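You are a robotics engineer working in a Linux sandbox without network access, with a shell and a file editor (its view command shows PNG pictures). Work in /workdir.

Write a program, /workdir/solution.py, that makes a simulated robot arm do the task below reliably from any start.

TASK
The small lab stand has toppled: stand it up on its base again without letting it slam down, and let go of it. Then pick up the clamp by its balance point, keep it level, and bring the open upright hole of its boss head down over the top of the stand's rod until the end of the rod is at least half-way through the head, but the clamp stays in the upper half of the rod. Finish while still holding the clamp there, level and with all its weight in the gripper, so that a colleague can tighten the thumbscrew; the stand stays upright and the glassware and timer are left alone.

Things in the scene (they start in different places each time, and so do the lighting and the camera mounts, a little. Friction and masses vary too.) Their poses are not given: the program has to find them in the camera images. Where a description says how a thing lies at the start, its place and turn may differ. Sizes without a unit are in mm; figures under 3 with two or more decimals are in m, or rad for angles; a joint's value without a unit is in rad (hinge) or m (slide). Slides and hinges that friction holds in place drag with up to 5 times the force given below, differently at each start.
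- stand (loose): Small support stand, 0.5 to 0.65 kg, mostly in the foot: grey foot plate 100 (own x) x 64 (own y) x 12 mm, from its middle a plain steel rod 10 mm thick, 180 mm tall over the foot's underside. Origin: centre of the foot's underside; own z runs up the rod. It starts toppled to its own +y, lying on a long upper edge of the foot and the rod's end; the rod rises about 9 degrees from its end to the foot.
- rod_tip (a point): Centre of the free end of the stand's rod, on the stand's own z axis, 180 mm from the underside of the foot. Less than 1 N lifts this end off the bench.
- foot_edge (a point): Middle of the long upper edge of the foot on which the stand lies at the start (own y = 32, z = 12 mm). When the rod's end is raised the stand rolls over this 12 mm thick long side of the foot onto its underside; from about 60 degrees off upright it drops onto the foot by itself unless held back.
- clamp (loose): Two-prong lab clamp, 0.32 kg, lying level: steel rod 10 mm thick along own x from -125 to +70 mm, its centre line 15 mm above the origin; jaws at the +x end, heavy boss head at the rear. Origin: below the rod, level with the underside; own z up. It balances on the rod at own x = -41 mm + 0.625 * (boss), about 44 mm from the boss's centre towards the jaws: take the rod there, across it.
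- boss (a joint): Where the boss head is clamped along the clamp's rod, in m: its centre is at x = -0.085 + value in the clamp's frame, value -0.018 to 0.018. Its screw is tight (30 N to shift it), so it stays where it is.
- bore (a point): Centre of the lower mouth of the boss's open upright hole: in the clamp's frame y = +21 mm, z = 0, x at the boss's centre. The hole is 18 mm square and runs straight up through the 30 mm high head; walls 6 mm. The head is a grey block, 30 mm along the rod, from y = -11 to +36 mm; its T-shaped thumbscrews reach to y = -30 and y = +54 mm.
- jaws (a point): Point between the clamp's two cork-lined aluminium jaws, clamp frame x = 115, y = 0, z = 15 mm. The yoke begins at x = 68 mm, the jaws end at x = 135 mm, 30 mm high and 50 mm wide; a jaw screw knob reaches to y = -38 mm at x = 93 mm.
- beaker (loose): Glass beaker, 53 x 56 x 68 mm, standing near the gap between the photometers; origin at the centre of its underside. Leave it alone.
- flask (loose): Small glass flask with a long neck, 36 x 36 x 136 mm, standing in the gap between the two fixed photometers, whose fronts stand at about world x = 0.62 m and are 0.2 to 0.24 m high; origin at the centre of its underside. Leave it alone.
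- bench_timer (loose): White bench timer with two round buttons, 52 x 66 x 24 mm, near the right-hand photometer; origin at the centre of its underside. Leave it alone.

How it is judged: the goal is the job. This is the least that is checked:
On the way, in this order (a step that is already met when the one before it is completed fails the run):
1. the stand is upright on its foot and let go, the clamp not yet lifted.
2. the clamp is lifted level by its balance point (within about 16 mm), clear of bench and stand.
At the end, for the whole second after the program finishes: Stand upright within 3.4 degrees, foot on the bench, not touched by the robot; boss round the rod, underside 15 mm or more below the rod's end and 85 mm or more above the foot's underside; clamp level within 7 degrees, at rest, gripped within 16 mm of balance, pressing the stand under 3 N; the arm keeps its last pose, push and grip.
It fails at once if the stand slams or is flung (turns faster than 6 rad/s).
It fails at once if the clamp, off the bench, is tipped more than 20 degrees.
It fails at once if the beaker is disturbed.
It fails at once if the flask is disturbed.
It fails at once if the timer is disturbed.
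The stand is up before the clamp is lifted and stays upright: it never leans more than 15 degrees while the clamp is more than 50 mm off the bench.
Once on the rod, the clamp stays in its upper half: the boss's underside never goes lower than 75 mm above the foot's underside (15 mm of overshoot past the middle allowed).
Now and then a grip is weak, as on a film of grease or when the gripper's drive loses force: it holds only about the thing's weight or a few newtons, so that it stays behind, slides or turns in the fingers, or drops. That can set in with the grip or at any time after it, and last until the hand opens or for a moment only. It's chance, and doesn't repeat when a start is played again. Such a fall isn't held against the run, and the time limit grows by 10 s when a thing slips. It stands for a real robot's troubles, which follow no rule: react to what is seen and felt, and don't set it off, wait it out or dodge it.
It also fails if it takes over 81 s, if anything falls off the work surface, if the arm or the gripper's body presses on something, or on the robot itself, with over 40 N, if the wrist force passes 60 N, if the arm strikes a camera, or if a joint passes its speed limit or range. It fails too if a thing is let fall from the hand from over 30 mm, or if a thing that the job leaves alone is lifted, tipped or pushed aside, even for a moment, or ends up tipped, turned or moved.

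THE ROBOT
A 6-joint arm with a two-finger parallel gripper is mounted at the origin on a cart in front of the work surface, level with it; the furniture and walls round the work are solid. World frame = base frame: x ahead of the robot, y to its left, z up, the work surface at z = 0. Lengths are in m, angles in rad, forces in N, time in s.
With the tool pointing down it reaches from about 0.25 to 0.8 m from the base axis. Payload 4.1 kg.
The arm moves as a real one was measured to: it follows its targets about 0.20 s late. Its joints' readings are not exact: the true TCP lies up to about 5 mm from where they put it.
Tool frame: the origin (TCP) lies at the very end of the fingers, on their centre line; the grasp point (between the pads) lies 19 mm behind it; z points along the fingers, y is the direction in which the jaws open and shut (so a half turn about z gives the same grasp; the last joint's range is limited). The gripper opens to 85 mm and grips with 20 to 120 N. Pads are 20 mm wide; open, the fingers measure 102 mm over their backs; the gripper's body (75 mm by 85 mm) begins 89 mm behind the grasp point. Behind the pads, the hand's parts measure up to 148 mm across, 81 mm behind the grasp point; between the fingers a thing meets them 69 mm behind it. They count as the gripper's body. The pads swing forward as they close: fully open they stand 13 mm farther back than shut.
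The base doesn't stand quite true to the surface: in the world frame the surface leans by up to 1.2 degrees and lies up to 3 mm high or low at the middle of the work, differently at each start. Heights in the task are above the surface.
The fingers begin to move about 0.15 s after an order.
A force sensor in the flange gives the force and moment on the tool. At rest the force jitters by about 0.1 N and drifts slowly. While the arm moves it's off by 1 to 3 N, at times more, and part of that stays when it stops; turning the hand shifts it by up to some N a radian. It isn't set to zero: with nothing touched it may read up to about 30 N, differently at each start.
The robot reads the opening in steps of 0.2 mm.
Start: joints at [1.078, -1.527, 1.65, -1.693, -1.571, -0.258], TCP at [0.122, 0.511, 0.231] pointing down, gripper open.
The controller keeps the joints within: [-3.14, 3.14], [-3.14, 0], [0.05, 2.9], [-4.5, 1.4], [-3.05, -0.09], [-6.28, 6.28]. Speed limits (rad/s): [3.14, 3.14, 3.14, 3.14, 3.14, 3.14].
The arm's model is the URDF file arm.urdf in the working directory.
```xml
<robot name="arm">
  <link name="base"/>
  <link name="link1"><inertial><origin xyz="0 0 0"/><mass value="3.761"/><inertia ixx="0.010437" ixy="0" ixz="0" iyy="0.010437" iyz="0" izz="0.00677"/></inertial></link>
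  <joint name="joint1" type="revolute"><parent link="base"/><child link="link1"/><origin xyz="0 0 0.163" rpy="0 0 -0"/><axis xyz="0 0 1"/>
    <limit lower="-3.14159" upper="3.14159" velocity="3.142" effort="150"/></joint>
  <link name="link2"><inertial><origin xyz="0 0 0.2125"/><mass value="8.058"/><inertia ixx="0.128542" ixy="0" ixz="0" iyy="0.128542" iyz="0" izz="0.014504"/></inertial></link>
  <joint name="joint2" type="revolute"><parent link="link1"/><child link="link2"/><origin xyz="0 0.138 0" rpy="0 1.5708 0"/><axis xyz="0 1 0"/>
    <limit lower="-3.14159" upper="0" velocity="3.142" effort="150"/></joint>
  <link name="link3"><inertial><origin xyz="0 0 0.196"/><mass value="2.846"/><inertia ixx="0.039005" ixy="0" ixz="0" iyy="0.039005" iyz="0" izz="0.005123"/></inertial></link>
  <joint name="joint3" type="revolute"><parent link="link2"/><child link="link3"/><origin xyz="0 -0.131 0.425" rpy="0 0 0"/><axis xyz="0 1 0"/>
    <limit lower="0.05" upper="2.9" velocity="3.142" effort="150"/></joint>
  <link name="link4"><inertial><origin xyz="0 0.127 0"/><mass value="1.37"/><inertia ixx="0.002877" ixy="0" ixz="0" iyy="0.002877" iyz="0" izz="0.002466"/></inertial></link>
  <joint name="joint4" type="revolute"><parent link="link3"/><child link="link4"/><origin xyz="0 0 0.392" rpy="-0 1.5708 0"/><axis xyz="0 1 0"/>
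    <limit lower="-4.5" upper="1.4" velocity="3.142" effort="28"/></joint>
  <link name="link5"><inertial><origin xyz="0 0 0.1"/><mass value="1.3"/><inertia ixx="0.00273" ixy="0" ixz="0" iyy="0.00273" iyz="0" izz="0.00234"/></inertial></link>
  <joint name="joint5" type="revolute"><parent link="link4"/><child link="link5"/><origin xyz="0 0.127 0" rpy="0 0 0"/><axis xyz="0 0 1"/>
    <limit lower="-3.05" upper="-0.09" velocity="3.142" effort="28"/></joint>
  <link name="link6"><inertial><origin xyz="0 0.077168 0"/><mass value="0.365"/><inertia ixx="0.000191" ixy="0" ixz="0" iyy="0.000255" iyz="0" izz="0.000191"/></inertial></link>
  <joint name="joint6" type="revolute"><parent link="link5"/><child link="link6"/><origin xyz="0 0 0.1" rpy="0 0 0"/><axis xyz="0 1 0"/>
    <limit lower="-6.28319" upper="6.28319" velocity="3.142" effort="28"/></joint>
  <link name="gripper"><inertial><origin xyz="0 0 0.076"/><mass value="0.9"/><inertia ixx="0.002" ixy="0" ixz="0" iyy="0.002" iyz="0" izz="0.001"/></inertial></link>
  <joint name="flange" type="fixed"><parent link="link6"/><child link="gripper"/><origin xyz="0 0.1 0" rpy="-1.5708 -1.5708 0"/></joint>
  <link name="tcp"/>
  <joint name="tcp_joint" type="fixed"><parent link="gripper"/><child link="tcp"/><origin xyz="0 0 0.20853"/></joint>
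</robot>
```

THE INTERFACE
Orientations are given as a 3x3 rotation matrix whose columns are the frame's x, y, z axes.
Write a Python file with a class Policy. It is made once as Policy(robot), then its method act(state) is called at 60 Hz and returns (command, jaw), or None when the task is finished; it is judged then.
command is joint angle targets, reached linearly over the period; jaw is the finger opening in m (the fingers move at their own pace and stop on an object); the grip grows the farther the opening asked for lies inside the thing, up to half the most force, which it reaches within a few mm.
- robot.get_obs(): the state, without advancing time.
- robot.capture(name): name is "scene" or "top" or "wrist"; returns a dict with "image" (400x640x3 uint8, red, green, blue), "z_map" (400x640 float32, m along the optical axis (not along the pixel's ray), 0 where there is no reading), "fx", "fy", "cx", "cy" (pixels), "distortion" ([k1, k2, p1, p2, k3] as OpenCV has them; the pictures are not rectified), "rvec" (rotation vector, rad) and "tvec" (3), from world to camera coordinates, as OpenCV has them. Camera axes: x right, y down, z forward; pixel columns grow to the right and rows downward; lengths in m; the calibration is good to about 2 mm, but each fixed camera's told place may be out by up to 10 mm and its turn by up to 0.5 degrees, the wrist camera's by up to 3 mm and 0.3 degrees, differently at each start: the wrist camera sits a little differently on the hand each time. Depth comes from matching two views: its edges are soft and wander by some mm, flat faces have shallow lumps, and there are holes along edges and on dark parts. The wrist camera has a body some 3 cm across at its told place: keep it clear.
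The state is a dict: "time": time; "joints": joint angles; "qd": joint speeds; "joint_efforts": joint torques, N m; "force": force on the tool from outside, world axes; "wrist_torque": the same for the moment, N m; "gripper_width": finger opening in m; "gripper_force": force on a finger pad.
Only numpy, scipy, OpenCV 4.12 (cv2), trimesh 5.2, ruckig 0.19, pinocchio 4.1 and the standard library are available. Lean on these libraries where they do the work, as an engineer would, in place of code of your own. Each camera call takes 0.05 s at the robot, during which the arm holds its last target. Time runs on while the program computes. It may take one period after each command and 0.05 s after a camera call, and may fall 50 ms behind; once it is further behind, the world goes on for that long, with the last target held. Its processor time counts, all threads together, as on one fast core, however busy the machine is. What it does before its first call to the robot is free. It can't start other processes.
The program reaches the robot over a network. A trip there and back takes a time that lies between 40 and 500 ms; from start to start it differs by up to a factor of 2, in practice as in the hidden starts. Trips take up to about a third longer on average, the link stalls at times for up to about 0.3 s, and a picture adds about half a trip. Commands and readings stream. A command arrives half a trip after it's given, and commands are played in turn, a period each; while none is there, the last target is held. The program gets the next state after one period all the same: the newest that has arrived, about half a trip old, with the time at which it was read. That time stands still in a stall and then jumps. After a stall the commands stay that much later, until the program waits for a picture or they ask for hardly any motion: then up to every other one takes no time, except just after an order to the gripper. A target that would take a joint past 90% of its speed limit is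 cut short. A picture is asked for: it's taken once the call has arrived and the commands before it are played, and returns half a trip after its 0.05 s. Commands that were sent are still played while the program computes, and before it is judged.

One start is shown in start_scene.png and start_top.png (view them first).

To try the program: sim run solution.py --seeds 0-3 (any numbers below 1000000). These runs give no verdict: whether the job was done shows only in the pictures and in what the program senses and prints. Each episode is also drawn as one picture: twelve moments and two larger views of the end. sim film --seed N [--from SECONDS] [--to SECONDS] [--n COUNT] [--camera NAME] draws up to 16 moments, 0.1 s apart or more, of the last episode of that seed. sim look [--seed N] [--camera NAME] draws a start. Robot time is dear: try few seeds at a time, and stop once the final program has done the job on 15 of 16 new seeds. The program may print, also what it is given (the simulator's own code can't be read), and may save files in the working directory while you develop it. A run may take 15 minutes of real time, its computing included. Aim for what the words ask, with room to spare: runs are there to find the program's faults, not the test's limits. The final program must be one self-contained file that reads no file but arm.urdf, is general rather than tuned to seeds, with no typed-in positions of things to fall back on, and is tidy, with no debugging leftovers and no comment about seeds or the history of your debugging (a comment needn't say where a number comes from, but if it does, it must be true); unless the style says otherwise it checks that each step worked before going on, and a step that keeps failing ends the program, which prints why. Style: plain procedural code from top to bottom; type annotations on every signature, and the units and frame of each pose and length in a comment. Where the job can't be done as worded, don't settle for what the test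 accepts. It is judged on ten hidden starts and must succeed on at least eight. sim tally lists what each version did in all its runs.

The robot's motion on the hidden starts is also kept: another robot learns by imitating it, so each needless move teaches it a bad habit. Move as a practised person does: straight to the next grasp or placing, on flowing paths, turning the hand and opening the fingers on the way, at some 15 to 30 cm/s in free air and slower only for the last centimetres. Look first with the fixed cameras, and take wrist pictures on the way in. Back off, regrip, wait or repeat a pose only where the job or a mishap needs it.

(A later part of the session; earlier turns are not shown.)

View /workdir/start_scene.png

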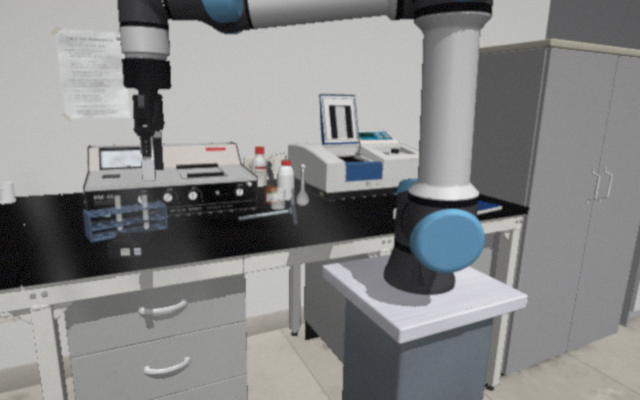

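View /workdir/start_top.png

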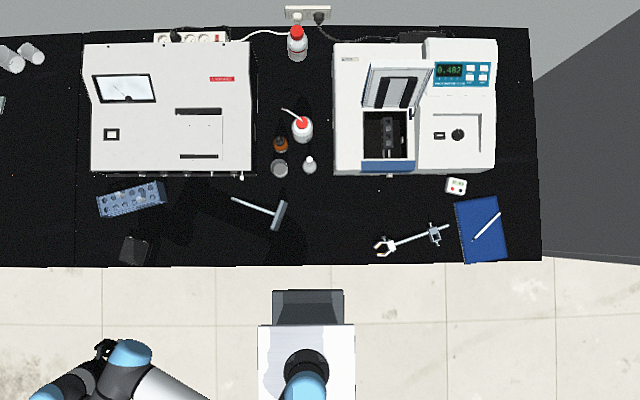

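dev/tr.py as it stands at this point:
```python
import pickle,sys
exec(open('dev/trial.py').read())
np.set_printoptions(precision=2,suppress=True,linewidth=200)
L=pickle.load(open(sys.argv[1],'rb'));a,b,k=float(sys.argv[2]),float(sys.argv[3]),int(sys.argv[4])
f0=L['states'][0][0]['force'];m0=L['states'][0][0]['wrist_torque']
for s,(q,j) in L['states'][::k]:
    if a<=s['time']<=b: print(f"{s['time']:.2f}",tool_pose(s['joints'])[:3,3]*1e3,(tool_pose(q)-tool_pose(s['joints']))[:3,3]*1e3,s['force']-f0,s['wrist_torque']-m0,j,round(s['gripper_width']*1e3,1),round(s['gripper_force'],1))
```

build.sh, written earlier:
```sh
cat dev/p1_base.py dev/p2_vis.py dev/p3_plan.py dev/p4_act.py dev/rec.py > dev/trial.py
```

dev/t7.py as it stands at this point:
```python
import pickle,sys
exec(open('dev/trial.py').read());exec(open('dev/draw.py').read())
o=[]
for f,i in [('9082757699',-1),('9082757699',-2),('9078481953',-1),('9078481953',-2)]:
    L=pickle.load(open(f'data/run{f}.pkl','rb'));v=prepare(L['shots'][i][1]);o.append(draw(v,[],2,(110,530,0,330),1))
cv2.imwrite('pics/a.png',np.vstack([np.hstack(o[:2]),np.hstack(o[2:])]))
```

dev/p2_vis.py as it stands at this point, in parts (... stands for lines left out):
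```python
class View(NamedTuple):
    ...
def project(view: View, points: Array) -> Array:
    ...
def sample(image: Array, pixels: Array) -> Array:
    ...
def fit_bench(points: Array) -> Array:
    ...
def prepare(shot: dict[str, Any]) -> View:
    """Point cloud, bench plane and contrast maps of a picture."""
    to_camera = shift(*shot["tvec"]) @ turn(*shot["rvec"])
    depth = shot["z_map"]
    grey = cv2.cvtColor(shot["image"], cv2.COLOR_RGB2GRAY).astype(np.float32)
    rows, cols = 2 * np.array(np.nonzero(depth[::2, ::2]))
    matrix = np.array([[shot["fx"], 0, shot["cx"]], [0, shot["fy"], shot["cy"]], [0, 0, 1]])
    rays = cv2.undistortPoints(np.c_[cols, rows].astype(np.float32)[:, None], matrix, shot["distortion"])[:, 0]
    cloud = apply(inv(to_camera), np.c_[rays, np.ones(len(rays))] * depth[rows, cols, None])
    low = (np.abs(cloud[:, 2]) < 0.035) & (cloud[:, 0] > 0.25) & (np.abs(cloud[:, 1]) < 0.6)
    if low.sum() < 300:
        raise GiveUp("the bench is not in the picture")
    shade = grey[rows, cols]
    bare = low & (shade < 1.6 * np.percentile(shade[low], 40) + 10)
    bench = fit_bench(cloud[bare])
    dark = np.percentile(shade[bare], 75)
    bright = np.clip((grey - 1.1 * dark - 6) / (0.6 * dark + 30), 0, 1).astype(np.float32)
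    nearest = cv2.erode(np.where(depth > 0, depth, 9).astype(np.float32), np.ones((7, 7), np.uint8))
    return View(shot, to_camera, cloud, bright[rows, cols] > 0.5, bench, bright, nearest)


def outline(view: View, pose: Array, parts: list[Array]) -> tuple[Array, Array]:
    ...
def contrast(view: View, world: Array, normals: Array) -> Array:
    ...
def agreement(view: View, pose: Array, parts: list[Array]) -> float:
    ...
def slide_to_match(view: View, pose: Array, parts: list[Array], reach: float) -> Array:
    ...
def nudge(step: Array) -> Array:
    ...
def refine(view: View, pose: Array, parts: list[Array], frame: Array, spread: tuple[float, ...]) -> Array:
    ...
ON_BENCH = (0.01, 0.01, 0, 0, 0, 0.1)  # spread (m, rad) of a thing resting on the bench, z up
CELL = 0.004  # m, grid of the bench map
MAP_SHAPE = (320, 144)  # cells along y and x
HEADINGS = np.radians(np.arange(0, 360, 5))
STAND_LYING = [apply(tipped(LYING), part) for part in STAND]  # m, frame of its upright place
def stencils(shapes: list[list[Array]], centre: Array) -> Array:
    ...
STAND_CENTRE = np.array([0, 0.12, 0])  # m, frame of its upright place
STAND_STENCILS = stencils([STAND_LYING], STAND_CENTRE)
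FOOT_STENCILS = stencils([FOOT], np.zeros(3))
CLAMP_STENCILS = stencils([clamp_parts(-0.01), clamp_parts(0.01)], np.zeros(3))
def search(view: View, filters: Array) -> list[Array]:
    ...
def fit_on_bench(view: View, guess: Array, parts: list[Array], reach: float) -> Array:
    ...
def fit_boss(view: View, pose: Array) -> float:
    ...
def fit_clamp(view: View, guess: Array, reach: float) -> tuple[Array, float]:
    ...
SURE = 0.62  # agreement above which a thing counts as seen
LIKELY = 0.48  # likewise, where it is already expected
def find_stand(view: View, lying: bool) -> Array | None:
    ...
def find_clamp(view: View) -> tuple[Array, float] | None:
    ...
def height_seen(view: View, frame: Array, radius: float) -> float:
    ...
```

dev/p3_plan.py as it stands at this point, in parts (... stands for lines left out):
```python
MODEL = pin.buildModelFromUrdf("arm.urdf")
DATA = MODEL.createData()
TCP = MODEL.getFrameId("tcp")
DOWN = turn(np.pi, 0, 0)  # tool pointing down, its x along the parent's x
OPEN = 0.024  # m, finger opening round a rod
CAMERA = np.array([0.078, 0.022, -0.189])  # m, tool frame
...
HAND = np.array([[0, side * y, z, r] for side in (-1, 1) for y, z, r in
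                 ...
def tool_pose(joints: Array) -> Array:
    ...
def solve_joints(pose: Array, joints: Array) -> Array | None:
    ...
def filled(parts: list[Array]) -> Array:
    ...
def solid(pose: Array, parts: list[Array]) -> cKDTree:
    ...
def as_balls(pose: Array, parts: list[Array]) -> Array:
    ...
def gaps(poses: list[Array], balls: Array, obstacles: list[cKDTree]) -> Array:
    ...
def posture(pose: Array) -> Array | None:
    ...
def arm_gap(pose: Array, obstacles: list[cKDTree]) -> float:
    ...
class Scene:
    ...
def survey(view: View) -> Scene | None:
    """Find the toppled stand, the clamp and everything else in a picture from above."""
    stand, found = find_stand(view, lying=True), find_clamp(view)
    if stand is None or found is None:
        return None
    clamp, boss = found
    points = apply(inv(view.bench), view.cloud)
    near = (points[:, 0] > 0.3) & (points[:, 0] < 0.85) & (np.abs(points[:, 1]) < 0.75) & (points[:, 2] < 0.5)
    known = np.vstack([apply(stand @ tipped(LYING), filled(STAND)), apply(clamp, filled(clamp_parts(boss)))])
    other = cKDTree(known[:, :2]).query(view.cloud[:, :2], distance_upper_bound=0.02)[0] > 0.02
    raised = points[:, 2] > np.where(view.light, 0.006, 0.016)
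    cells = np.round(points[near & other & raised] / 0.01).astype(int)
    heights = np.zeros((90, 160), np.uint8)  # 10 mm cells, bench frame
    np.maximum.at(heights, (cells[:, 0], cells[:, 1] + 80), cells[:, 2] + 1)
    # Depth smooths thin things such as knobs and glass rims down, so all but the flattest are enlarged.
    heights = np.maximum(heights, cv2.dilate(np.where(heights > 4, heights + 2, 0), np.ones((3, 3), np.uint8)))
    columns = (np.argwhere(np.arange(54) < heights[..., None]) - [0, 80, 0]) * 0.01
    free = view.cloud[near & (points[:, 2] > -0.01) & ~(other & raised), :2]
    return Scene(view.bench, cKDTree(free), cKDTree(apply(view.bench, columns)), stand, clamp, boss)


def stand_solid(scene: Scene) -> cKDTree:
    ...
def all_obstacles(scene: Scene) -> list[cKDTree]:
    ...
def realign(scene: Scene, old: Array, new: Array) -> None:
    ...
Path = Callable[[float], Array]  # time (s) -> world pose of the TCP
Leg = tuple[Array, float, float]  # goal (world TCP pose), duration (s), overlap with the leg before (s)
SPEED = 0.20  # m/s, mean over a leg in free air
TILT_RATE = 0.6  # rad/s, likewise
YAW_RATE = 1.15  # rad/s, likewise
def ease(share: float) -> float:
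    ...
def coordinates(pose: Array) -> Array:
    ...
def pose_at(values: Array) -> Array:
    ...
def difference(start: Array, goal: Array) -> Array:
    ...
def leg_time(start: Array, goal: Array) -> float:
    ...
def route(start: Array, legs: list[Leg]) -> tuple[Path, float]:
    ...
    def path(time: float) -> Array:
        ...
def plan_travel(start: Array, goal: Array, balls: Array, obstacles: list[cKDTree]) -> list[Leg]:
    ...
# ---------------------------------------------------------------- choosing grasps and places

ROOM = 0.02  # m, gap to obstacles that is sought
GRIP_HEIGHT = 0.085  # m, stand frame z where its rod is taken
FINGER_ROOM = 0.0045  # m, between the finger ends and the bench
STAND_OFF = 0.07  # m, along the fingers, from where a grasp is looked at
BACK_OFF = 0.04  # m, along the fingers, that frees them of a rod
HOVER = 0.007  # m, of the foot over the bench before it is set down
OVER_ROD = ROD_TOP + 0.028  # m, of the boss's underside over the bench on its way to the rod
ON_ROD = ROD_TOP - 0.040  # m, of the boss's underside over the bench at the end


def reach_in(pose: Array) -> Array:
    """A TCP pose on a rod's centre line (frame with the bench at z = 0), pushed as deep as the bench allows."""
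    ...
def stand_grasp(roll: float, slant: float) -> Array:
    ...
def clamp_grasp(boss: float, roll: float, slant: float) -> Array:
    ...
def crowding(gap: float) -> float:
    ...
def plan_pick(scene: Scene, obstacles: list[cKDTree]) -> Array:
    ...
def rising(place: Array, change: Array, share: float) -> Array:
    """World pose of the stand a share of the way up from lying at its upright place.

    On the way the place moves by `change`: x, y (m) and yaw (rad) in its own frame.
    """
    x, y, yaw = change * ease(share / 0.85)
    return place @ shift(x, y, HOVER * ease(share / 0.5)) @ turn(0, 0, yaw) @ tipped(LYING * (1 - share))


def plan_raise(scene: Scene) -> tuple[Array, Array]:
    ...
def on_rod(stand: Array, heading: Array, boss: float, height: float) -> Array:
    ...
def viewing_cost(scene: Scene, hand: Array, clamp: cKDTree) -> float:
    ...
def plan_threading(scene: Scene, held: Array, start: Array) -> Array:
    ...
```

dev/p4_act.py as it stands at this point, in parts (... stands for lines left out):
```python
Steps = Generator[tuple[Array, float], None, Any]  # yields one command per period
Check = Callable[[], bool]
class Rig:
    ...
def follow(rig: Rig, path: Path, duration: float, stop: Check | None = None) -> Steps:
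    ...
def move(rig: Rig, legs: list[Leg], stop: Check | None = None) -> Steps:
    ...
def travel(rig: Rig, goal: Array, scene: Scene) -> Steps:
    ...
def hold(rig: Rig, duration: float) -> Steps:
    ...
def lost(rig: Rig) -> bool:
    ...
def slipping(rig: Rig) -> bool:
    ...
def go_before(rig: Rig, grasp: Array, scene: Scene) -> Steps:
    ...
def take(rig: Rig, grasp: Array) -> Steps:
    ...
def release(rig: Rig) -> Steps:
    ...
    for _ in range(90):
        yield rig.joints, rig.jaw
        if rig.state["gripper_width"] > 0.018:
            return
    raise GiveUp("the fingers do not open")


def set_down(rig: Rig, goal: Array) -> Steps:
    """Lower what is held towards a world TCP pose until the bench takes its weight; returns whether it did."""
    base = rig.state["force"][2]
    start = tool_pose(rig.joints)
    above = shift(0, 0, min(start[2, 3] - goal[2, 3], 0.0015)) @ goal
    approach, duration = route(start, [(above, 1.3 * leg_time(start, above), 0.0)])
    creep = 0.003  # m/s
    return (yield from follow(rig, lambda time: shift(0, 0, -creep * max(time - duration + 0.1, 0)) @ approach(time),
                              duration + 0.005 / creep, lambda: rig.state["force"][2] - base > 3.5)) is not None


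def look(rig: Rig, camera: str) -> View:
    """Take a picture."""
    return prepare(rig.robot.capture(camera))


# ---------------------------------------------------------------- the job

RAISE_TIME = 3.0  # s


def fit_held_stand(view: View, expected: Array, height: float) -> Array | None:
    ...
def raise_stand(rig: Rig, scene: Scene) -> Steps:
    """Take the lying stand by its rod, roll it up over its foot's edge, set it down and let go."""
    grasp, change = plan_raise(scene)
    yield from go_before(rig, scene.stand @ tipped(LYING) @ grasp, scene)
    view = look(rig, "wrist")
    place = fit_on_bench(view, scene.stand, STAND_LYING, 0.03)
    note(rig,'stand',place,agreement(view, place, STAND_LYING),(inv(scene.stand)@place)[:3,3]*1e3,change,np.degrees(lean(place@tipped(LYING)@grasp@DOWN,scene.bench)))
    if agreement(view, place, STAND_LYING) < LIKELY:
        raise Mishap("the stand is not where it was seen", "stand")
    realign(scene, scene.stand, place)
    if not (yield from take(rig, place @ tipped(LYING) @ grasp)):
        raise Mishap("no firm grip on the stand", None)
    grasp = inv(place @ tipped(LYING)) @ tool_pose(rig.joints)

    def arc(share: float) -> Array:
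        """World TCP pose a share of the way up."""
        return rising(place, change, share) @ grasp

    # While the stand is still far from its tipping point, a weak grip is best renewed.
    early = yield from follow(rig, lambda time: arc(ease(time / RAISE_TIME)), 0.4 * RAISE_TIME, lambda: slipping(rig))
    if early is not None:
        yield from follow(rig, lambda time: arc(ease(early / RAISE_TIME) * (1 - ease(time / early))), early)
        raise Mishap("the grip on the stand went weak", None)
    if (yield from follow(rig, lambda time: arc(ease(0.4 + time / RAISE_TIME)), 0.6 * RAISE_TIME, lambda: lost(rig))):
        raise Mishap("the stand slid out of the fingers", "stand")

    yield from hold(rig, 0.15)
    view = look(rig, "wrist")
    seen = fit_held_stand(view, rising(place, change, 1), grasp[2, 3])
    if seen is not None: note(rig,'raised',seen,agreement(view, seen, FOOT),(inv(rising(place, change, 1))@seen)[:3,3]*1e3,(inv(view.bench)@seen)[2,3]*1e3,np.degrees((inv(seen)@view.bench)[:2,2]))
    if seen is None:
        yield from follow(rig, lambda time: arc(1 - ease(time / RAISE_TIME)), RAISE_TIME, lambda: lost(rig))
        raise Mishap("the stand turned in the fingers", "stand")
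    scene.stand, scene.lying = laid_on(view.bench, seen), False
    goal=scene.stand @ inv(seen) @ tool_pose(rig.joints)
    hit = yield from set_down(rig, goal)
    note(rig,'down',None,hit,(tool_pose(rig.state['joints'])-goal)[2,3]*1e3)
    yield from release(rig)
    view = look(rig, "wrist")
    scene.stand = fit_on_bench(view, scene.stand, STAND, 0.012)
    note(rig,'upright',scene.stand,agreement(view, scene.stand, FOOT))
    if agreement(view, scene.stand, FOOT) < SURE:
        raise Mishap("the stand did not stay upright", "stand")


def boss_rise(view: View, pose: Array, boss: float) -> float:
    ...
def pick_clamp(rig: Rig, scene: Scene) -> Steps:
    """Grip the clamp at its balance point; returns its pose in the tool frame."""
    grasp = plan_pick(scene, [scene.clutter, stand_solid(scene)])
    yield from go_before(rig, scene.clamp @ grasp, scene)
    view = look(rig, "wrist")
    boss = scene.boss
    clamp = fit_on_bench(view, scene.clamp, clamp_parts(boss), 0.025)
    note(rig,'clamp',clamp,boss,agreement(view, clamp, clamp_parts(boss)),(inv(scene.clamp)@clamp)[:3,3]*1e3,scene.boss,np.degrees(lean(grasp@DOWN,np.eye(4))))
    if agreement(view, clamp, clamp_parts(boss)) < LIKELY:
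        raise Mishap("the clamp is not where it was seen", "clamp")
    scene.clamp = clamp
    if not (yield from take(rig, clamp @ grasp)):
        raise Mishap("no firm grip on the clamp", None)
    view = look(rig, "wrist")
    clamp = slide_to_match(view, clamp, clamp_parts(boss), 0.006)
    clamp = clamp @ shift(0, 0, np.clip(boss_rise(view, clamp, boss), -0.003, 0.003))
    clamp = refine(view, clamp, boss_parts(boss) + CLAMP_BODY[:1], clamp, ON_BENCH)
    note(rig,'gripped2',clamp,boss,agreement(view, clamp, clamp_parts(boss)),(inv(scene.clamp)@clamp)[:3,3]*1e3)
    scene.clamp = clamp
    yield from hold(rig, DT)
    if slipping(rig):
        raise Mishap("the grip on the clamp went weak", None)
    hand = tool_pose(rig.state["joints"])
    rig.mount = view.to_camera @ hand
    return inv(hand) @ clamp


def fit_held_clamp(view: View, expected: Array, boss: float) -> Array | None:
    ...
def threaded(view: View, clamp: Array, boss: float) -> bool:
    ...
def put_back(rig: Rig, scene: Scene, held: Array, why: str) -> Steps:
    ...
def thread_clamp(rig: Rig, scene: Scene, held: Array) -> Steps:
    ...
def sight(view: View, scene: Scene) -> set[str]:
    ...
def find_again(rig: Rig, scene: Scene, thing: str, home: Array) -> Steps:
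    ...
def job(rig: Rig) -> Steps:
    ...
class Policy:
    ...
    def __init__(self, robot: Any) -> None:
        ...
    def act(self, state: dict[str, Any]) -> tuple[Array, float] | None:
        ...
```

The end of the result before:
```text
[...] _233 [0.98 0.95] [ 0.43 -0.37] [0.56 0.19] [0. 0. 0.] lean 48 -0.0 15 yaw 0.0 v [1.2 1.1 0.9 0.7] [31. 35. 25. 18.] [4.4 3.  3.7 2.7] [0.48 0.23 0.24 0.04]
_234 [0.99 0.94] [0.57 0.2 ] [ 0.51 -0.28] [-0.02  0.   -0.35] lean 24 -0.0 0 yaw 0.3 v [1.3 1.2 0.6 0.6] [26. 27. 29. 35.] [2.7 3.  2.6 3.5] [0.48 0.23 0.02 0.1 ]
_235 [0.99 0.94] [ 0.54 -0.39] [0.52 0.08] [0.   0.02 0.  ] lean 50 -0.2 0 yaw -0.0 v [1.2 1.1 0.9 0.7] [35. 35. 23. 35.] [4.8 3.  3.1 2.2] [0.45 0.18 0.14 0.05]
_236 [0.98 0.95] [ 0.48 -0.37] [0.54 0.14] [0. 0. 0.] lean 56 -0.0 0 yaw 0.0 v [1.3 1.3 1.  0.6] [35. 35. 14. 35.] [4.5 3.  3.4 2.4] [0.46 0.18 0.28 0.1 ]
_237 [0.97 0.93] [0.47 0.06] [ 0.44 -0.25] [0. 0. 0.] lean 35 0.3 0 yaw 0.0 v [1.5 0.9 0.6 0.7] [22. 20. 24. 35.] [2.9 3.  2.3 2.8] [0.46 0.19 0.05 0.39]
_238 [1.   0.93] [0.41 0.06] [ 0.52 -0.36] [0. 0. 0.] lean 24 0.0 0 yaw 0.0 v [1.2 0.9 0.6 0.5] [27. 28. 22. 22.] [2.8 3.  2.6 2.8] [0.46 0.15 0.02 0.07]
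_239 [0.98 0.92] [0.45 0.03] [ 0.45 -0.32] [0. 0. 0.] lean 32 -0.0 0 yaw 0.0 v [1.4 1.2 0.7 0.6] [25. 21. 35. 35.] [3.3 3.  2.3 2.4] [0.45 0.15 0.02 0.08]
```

```bash
cd /workdir; python - <<'E'
import pickle
exec(open('dev/trial.py').read());exec(open('dev/draw.py').read())
o=[]
for n in (217,214):
    v=prepare(pickle.load(open(f'data/start_{n}.pkl','rb'))['top']);s=survey(v);o.append(draw(v,[(s.stand,STAND_LYING),(s.clamp,clamp_parts(s.boss))],4,(175,500,150,285),1))
cv2.imwrite('pics/a.png',np.vstack(o))
E
sim run dev/trial.py --seeds 202,214,217,210
```

View /workdir/pics/a.png

```text
seed 202: ran (21.23 s, 0.4 s of it while the program computed)
  peaks (forces smoothed over 0.04 s; joint_speed as a share of its limit): {'wrist_N': 8.36, 'joint_speed': 0.45}
  printed:
    3.36 stand 0.907 [ -7.847   2.985 -14.771] [0. 0. 0.] 39.931
    8.07 raised 0.948 [-0.179 -1.811  0.479] 2.55 [-0.246 -0.356]
    8.98 down True 0.555
    9.30 upright 0.891
    12.14 clamp 0.014 0.733 [ 4.61  -1.389  0.939] 0.014 0.0
    13.61 gripped2 0.014 0.676 [-0.487 -0.279  0.779]
    17.25 rod 0.997 [-2.264 -1.595 -4.63 ] held -0.207 [-0.022 -0.121 -0.186] [ 0.058 -0.307  0.078]
    19.88 end 0.092 0.383 [0.128 0.649 0.595] 0.217
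    Done: the clamp is held on the upright stand's rod.
    saved data/run9708100622.pkl
seed 214: ran (21.3 s, 0.97 s of it while the program computed)
  peaks (forces smoothed over 0.04 s; joint_speed as a share of its limit): {'wrist_N': 9.87, 'joint_speed': 0.39}
  printed:
    3.56 stand 0.838 [0.094 2.878 0.204] [-0.095  0.02  -0.349] 23.354
    8.20 raised 0.835 [-1.697  1.132 -0.53 ] 7.303 [-0.129 -0.127]
    9.41 down True -0.038
    9.74 upright 0.843
    12.72 clamp 0.005 0.78 [ 7.055  1.587 -1.192] 0.005 8.021
    14.22 gripped2 0.005 0.716 [-0.522  0.96  -0.533]
    17.31 rod 0.961 [-2.06   0.47   1.539] held 0.155 [-0.164 -0.088  0.058] [-0.267  0.212 -0.037]
    19.93 end -0.226 -2.973 [0.116 0.628 0.493] 0.366
    Done: the clamp is held on the upright stand's rod.
    saved data/run9707893739.pkl
seed 217: ran (21.82 s, 0.25 s of it while the program computed)
  peaks (forces smoothed over 0.04 s; joint_speed as a share of its limit): {'wrist_N': 10.33, 'joint_speed': 0.42}
  printed:
    3.05 stand 0.833 [-12.532 -12.93    0.424] [-0.02  0.    0.  ] 23.944
    7.64 raised 0.885 [-1.652 -0.502 -0.518] 2.906 [ 0.098 -0.36 ]
    8.81 down True -0.067
    9.12 upright 0.888
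    12.33 clamp -0.016 0.767 [ 4.034 -1.355  4.025] -0.016 0.0
    13.93 gripped2 -0.016 0.578 [-0.302  2.005  0.066]
    17.87 rod 0.906 [-1.844  0.346 -2.998] held -0.015 [-0.076 -0.13  -0.013] [ 0.006 -0.017 -0.015]
    20.46 end 0.01 -0.655 [0.064 0.372 0.595] 0.311
    Done: the clamp is held on the upright stand's rod.
    saved data/run9715064550.pkl
seed 210: ran (23.75 s, 0.25 s of it while the program computed)
  peaks (forces smoothed over 0.04 s; joint_speed as a share of its limit): {'wrist_N': 22.99, 'joint_speed': 0.56}
  printed:
    4.70 stand 0.961 [  1.42   18.818 -10.784] [0. 0. 0.] 55.375
    9.54 raised 0.959 [-1.851  8.109 -0.747] 3.162 [-0.097  3.571]
    10.48 down True 2.291
    10.80 upright 0.947
    15.15 clamp 0.005 0.749 [0.106 1.291 6.23 ] 0.005 0.0
    16.57 gripped2 0.005 0.651 [0.025 2.477 0.362]
    19.78 rod 0.999 [-0.199 -0.356 -2.677] held -0.156 [ 0.092 -0.057 -0.174] [-0.05  -0.213 -0.002]
    22.40 end 0.006 -0.227 [ 0.157 -0.405  0.473] 0.133
    Done: the clamp is held on the upright stand's rod.
    saved data/run9723483056.pkl
seed 202 drawn, picture: /workdir/pics/film_95_202.png
seed 210 drawn, picture: /workdir/pics/film_95_210.png
seed 214 drawn, picture: /workdir/pics/film_95_214.png
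seed 217 drawn, picture: /workdir/pics/film_95_217.png
4 run
```

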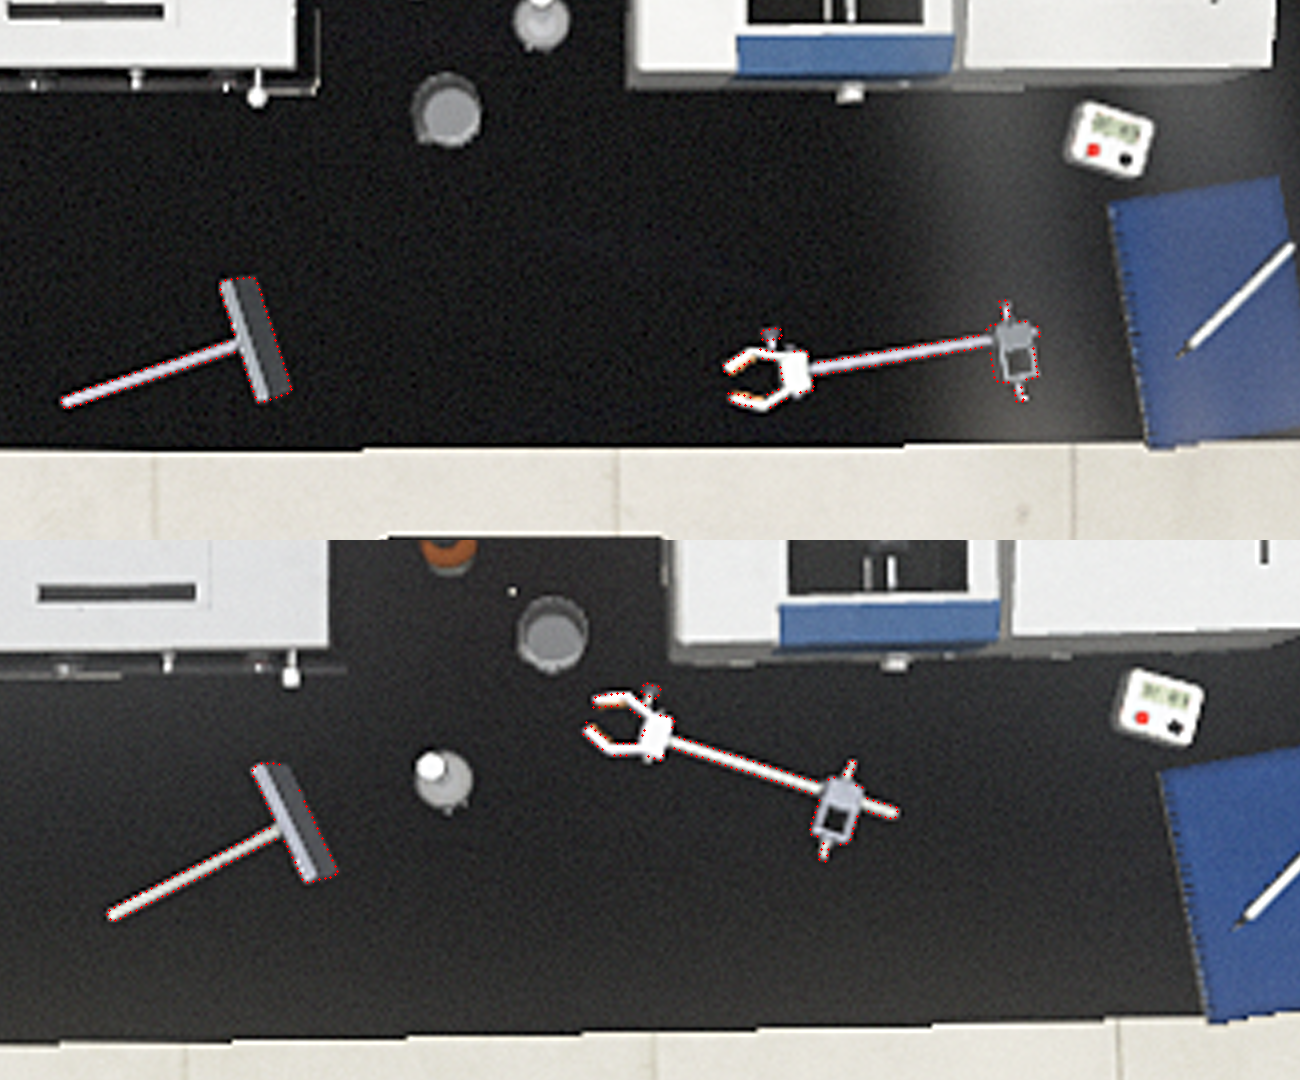

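```bash
cd /workdir; python - <<'E'
exec(open('dev/ed.py').read())
sub('dev/p2_vis.py',[('''    bright = np.clip((grey - 1.1 * dark - 6) / (0.6 * dark + 30), 0, 1).astype(np.float32)
''','''    # Glare lifts the bench's shade in patches wider than the stand or the clamp.
    width = min(int(0.09 * shot["fx"] / np.median(depth[rows, cols][bare])), 130) | 1  # pixels
    backdrop = np.maximum(cv2.morphologyEx(grey, cv2.MORPH_OPEN, np.ones((width, width), np.uint8)), dark)
    bright = np.clip((grey - 1.1 * backdrop - 6) / (0.6 * backdrop + 30), 0, 1).astype(np.float32)
'''),("cv2.COLOR_RGB2GRAY).astype(np.float32)","cv2.COLOR_RGB2GRAY)"),("bright[rows, cols] > 0.5","shade > 1.4 * dark + 20")])
sub('dev/p3_plan.py',[("    # Depth smooths","    heights[(heights < 3) & (cv2.morphologyEx(heights, cv2.MORPH_OPEN, np.ones((3, 3), np.uint8)) == 0)] = 0  # specks\n    # Depth smooths")])
E
sh dev/build.sh; python dev/tr.py data/run9723483056.pkl 6 11 8 | cut -c1-110; cat > dev/t9.py <<'E'
import pickle,glob,time
exec(open('dev/trial.py').read())
np.set_printoptions(precision=2,suppress=True,linewidth=200)
o=[];A=[]
for f in sorted(glob.glob('data/start_*')+glob.glob('data/old/*')):
    v=prepare(pickle.load(open(f,'rb'))['top']);s=survey(v)
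    up=find_stand(v,False)
    A.append([agreement(v,s.stand,STAND_LYING),agreement(v,s.clamp,clamp_parts(s.boss)),up is not None])
    if any(k in f for k in('217','start6.','214','40426770')):
        P=apply(inv(s.bench),s.clutter.data);H=np.zeros((95,160));np.maximum.at(H,(np.round(P[:,0]*100).astype(int),np.round(P[:,1]*100).astype(int)+80),P[:,2]+.01)
        o.append(cv2.resize(cv2.applyColorMap(np.clip(H[30:75][::-1,::-1][:,15:145]/.15*255,0,255).astype(np.uint8),cv2.COLORMAP_JET),None,fx=6,fy=6,interpolation=0))
print(np.sort(A,0)[:6].T,np.sum(A,0)[2]);cv2.imwrite('pics/a.png',np.vstack([np.hstack(o[:2]),np.hstack(o[2:])]))
R={}
for f in sorted(glob.glob('data/run9*')):
    L=pickle.load(open(f,'rb'));boss=[n[4][0] for n in L['notes'] if n[0]=='clamp'][0]
    for name,i,t,pose,a in L['notes']:
        if name in('down','end'):continue
        t=time.process_time();v=prepare(L['shots'][i][1]);R.setdefault('ms',[]).append(-(time.process_time()-t)*1e3)
        R.setdefault(name,[]).append(agreement(v,pose,dict(stand=STAND_LYING,raised=FOOT,upright=FOOT,rod=STAND).get(name) or clamp_parts(boss)))
for k in R:print(k,np.sort(R[k])[:6])
E
python dev/t9.py
```

View /workdir/pics/a.png

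```text
6.12 [ 415.88 -250.86   12.01] [ 0.25 -0.91 -0.62] [-1.17 -1.88  1.54] [ 1.22  0.27 -0.62] 0.0 24.0 0.0
6.26 [ 416.1  -251.54   11.55] [ 0.04 -0.22 -0.17] [ 2.37 -0.26  3.33] [ 0.96 -0.41  0.59] 0.0 8.3 19.4
6.39 [ 416.17 -251.74   11.66] [-0.04 -0.02 -0.27] [-1.9  -0.15  4.18] [ 0.82  0.2  -0.67] 0.0 5.1 62.0
6.52 [ 416.18 -251.77   11.64] [-0.03 -0.03 -0.05] [-2.24  0.37  4.5 ] [ 0.78  0.22 -0.73] 0.0 5.1 62.0
6.65 [ 416.18 -251.77   11.64] [ 0.03 -0.21  0.91] [-1.76 -0.1   3.6 ] [ 0.96  0.2  -0.66] 0.0 5.1 62.0
6.78 [ 416.11 -251.82   11.75] [ 0.26 -0.65  2.99] [-2.59 -0.52  1.8 ] [ 1.24  0.33 -0.72] 0.0 5.1 61.8
6.92 [ 416.22 -252.08   12.81] [ 0.46 -1.34  5.67] [-2.66 -0.84  1.02] [ 1.16  0.35 -0.79] 0.0 5.1 61.8
7.06 [ 416.75 -252.87   15.34] [ 0.47 -2.25  8.94] [-2.15 -0.98  0.94] [ 1.1   0.36 -0.83] 0.0 5.1 61.8
7.18 [ 417.43 -254.11   18.88] [ 0.64 -3.74 13.78] [-2.32  0.08  1.09] [ 1.1   0.38 -0.84] 0.0 5.1 61.8
7.33 [ 418.65 -256.52   24.9 ] [ 0.63 -5.28 17.15] [-2.84 -0.65  0.29] [ 1.3   0.43 -0.78] 0.0 5.1 61.7
7.46 [ 420.02 -259.83   32.36] [ 0.76 -7.04 19.02] [-1.2  -1.08 -0.82] [ 1.37  0.42 -0.72] 0.0 5.1 61.7
7.59 [ 421.4  -264.09   40.73] [ 0.89 -7.93 18.26] [-1.93 -1.15 -2.51] [ 1.4   0.3  -0.59] 0.0 5.1 61.5
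7.72 [ 422.55 -268.62   48.78] [  1.66 -10.03  17.76] [-2.13 -1.79 -4.87] [ 1.72  0.45 -0.61] 0.0 5.1 61.5
7.85 [ 423.56 -273.6    56.68] [  2.75 -12.39  15.77] [-2.11 -1.83 -6.07] [ 1.47  0.39 -0.65] 0.0 5.1 61.4
7.98 [ 425.15 -279.83   63.82] [  3.41 -14.09  13.35] [-1.04 -1.14 -5.78] [ 1.09  0.29 -0.62] 0.0 5.1 61.3
8.12 [ 427.13 -287.38   70.34] [  3.79 -14.96  10.54] [-1.51 -1.2  -4.84] [ 0.68  0.18 -0.61] 0.0 5.1 61.3
8.25 [ 429.1  -294.7    75.11] [  4.29 -16.43   8.44] [-2.49 -1.   -6.14] [ 0.32  0.08 -0.62] 0.0 5.1 61.3
8.38 [ 431.36 -303.01   79.13] [  4.53 -17.14   5.98] [-2.05 -0.15 -6.3 ] [-0.12 -0.03 -0.62] 0.0 5.1 61.3
8.52 [ 433.77 -311.74   82.04] [  4.55 -17.17   3.52] [-1.42  0.28 -6.34] [-0.49 -0.14 -0.62] 0.0 5.1 61.3
8.65 [ 436.24 -320.89   83.9 ] [  4.21 -15.77   1.21] [-5.47 -6.46 -0.49] [-1.52  0.35 -0.32] 0.0 5.1 58.8
8.79 [ 438.66 -329.74   84.43] [  3.49 -13.1   -0.28] [-2.43 -1.71 -5.46] [-1.66 -0.44 -0.57] 0.0 4.9 60.6
8.92 [ 440.57 -336.83   84.15] [  2.76 -10.37  -1.  ] [-2.39  0.18 -5.84] [-1.68 -0.45 -0.58] 0.0 4.9 60.7
9.05 [ 442.11 -342.78   83.35] [ 1.94 -7.05 -0.92] [-1.85 -0.78 -6.24] [-1.9  -0.5  -0.56] 0.0 4.9 60.7
9.18 [ 443.21 -347.01   82.45] [ 1.17 -4.01 -0.39] [-0.99 -0.29 -6.28] [-2.04 -0.54 -0.58] 0.0 4.9 60.7
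9.32 [ 443.88 -349.54   82.46] [ 0.58 -1.77 -0.5 ] [-4.12  1.24  7.44] [ 0.63  0.44 -0.24] 0.0 4.9 61.3
9.46 [ 444.16 -350.58   82.88] [ 0.31 -0.74 -0.92] [-5.05  2.06 13.59] [ 1.94  0.96 -0.11] 0.0 4.9 61.4
9.71 [ 444.27 -351.04   83.03] [ 0.17 -0.19 -1.1 ] [-5.37  1.95 14.44] [ 2.11  1.08 -0.07] 0.0 4.9 61.5
9.85 [ 444.33 -351.03   83.03] [-0.27  1.18 -1.65] [-5.37  1.53 14.47] [ 2.14  1.05 -0.08] 0.0 4.9 61.5
9.97 [ 444.16 -350.56   82.77] [-0.59  2.53 -2.09] [-4.98  2.06 14.92] [ 2.33  1.11 -0.08] 0.0 4.9 61.6
10.12 [ 443.77 -349.16   82.2 ] [-0.56  2.42 -2.16] [-4.87  1.72 14.09] [ 2.1  1.1 -0.1] 0.0 4.9 61.6
10.24 [ 443.4  -347.66   81.59] [-0.2   0.99 -1.97] [-5.31  1.97 12.2 ] [ 1.74  1.01 -0.1 ] 0.0 4.9 61.5
10.38 [ 443.24 -346.71   81.03] [-0.04  0.03 -1.81] [-4.74  2.01 14.28] [ 2.12  0.96 -0.23] 0.0 4.9 61.5
10.51 [ 443.17 -346.37   80.87] [ 0.03 -0.31 -1.9 ] [-5.15  2.94 18.66] [ 3.03  1.29 -0.19] 0.024 4.9 61.6
10.64 [ 443.12 -346.26   80.74] [ 0.08 -0.41 -1.78] [-6.1   3.63 22.23] [ 3.81  1.58 -0.1 ] 0.024 4.9 61.8
10.78 [ 443.26 -346.69   79.59] [-0.06  0.02 -0.62] [-2.25 -0.7  -0.02] [-0.94 -0.21 -0.58] 0.024 17.1 0.0
[[0.8  0.85 0.86 0.88 0.89 0.89]
 [0.87 0.87 0.89 0.89 0.9  0.9 ]
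 [0.   0.   0.   0.   0.   0.  ]] 0.0
Traceback (most recent call last):
  File "/workdir/dev/t9.py", line 12, in <module>
    print(np.sort(A,0)[:6].T,np.sum(A,0)[2]);cv2.imwrite('pics/a.png',np.vstack([np.hstack(o[:2]),np.hstack(o[2:])]))
                                                                      ~~~~~~~~~^^^^^^^^^^^^^^^^^^^^^^^^^^^^^^^^^^^^^
ValueError: all the input array dimensions except for the concatenation axis must match exactly, but along dimension 1, the array at index 0 has size 1560 and the array at index 1 has size 2340
```

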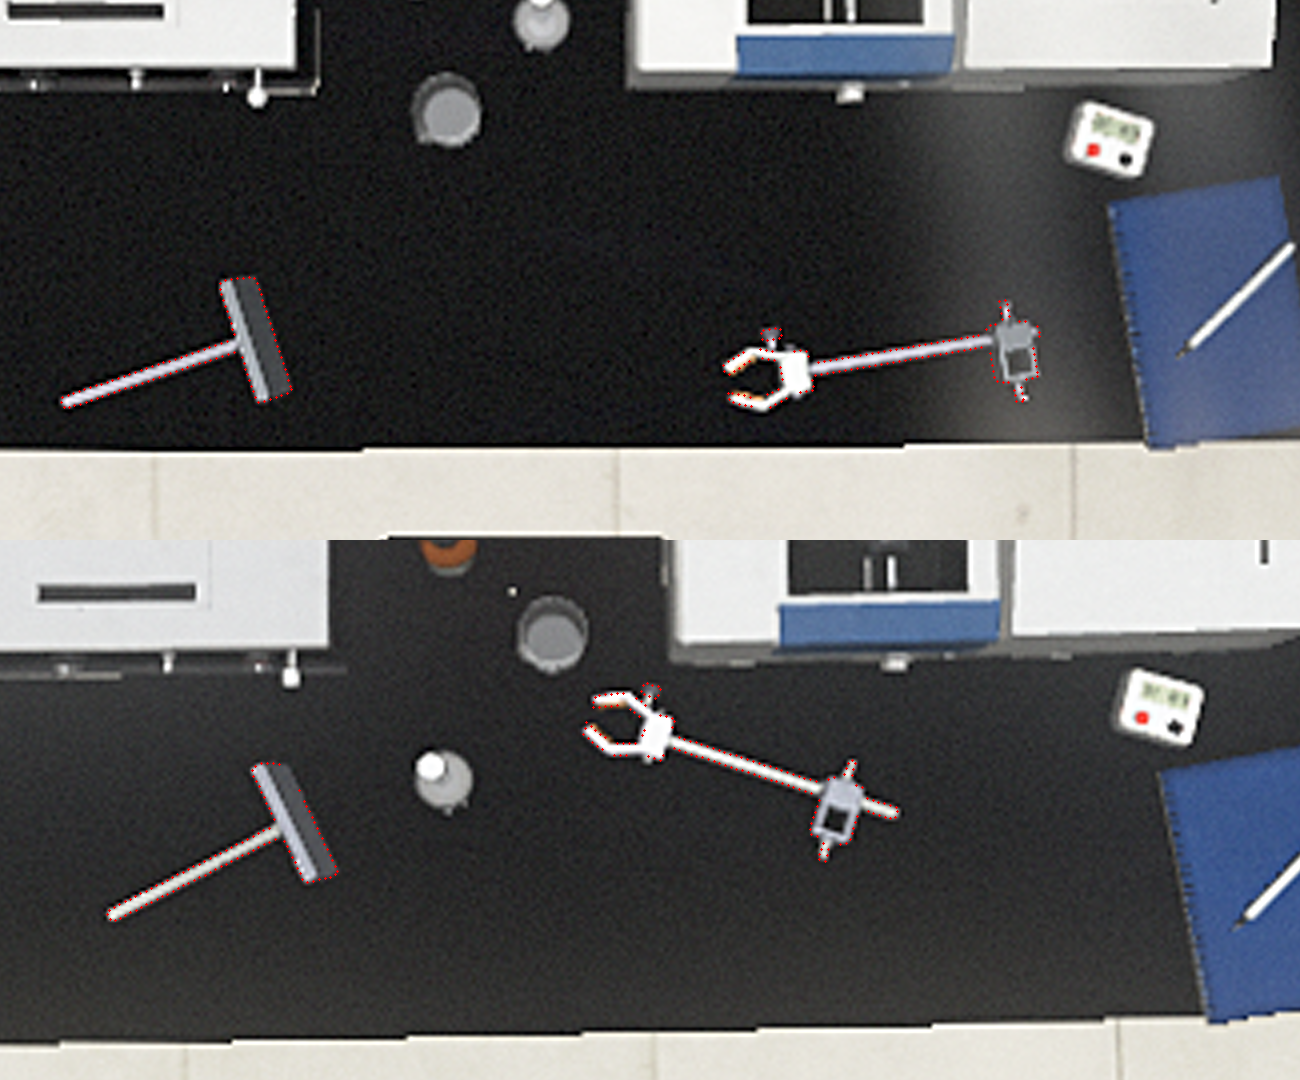

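```bash
cd /workdir; python dev/tr.py data/run9723483056.pkl 8.5 8.8 1 | cut -c1-120; python - <<'E'
exec(open('dev/ed.py').read())
sub('dev/p3_plan.py',[("HOVER = 0.007","HOVER = 0.010"),("    return place @ shift(x, y, HOVER * ease(share / 0.5))","    lift = HOVER * (0.35 * ease(share / 0.3) + 0.65 * share ** 3)  # m; still growing at the end, in case the rod slides\n    return place @ shift(x, y, lift)")])
f='dev/p4_act.py'
between(f,'def set_down','def look','''def set_down(rig: Rig, goal: Array) -> Steps:
    """Lower what is held towards a world TCP pose, creeping the last bit, until the bench takes its weight."""
    start, above = tool_pose(rig.joints), shift(0, 0, 0.0015) @ goal
    approach, duration = route(start, [(above, 1.3 * leg_time(start, above), 0.0)])
    creep = 0.003  # m/s
    forces = []

    def borne() -> bool:
        """Whether the upward force has risen clearly over its lowest."""
        forces.append(rig.state["force"][2])
        return forces[-1] - min(forces) > 4.0

    return (yield from follow(rig, lambda time: shift(0, 0, -creep * max(time - duration + 0.1, 0)) @ approach(time),
                      duration + 0.005 / creep, borne))


''')
sub(f,[("inv(seen) @ tool_pose(rig.joints)",'inv(seen) @ tool_pose(rig.state["joints"])'),("note(rig,'down',None,hit,","note(rig,'down',None,hit or -1,"),
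("""    seen = fit_held_stand(view, rising""","""    yield from hold(rig, DT)
    seen = fit_held_stand(view, rising""")])
sub('dev/t9.py',[("np.hstack(o[2:])","np.hstack(o[-2:])")])
E
sh dev/build.sh; python dev/t9.py
```

View /workdir/pics/a.png

```text
8.50 [ 433.43 -310.6    81.69] [  4.59 -17.26   3.87] [-1.42 -0.22 -6.29] [-0.45 -0.13 -0.6 ] 0.0 5.1 61.3
8.52 [ 433.77 -311.74   82.04] [  4.55 -17.17   3.52] [-1.42  0.28 -6.34] [-0.49 -0.14 -0.62] 0.0 5.1 61.3
8.53 [ 434.05 -312.84   82.31] [  4.55 -17.11   3.24] [-0.7  0.1 -6.2] [-0.56 -0.15 -0.6 ] 0.0 5.1 61.3
8.55 [ 434.37 -313.98   82.57] [  4.51 -16.99   2.95] [-1.26 -0.06 -6.08] [-0.6  -0.17 -0.59] 0.0 5.1 61.3
8.57 [ 434.81 -315.7    82.94] [  4.35 -16.27   2.54] [-1.6   0.36 -5.97] [-0.67 -0.19 -0.6 ] 0.0 5.1 61.3
8.58 [ 434.96 -316.23   83.04] [  4.47 -16.72   2.38] [-2.01  0.52 -6.62] [-0.69 -0.21 -0.6 ] 0.0 5.1 61.3
8.61 [ 435.48 -317.92   83.39] [  4.21 -15.99   1.97] [-0.41 -1.17 -3.74] [-0.9  -0.57 -0.64] 0.0 5.1 61.0
8.62 [ 435.83 -319.1    83.61] [  4.12 -15.75   1.67] [-2.23 -2.64 -2.71] [-1.   -0.13 -0.57] 0.0 5.1 59.5
8.64 [ 436.11 -320.3    83.82] [  4.1  -15.46   1.38] [-1.62 -2.96 -2.17] [-1.1  -0.09 -0.52] 0.0 5.1 58.3
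8.65 [ 436.24 -320.89   83.9 ] [  4.21 -15.77   1.21] [-5.47 -6.46 -0.49] [-1.52  0.35 -0.32] 0.0 5.1 58.8
8.67 [ 436.61 -322.09   84.11] [  4.07 -15.44   0.89] [-1.51 -1.95 -0.63] [-0.93 -0.13 -0.56] 0.0 5.1 58.1
8.68 [ 436.93 -323.21   84.32] [  3.99 -15.15   0.58] [-1.34 -1.99 -0.36] [-0.99 -0.15 -0.59] 0.0 5.1 57.4
8.71 [ 437.4  -324.83   84.48] [  3.74 -14.34   0.3 ] [-0.96 -2.1  -1.18] [-1.01 -0.27 -0.61] 0.0 5.1 56.4
8.72 [ 437.56 -325.36   84.54] [  3.8  -14.61   0.12] [-1.73 -0.37 -4.74] [-0.91 -0.28 -0.6 ] 0.0 4.9 60.4
8.73 [ 437.78 -326.29   84.56] [  3.79 -14.44  -0.02] [-2.29  1.33 -5.95] [-0.48 -0.21 -0.62] 0.0 4.9 60.8
8.76 [ 438.12 -327.62   84.5 ] [  3.64 -13.84  -0.09] [-2.61  0.71 -5.28] [-0.98 -0.27 -0.59] 0.0 4.9 60.7
8.78 [ 438.37 -328.66   84.47] [  3.59 -13.5   -0.19] [-2.77 -0.86 -5.39] [-1.48 -0.37 -0.57] 0.0 4.9 60.7
8.79 [ 438.66 -329.74   84.43] [  3.49 -13.1   -0.28] [-2.43 -1.71 -5.46] [-1.66 -0.44 -0.57] 0.0 4.9 60.6
8.80 [ 438.82 -330.28   84.46] [  3.51 -13.2   -0.44] [-1.56 -1.76 -5.53] [-1.65 -0.44 -0.58] 0.0 4.9 60.7
[[0.8  0.85 0.86 0.88 0.89 0.89]
 [0.87 0.87 0.89 0.89 0.9  0.9 ]
 [0.   0.   0.   0.   0.   0.  ]] 0.0
ms [-102.5  -101.82 -101.39  -94.53  -86.93  -81.25]
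stand [0.75 0.79 0.81 0.82 0.82 0.82]
raised [0.83 0.84 0.86 0.88 0.89 0.89]
upright [0.83 0.84 0.85 0.86 0.89 0.89]
clamp [0.67 0.73 0.74 0.75 0.75 0.76]
gripped2 [0.58 0.58 0.58 0.58 0.6  0.61]
rod [0.91 0.92 0.93 0.93 0.94 0.94]
```

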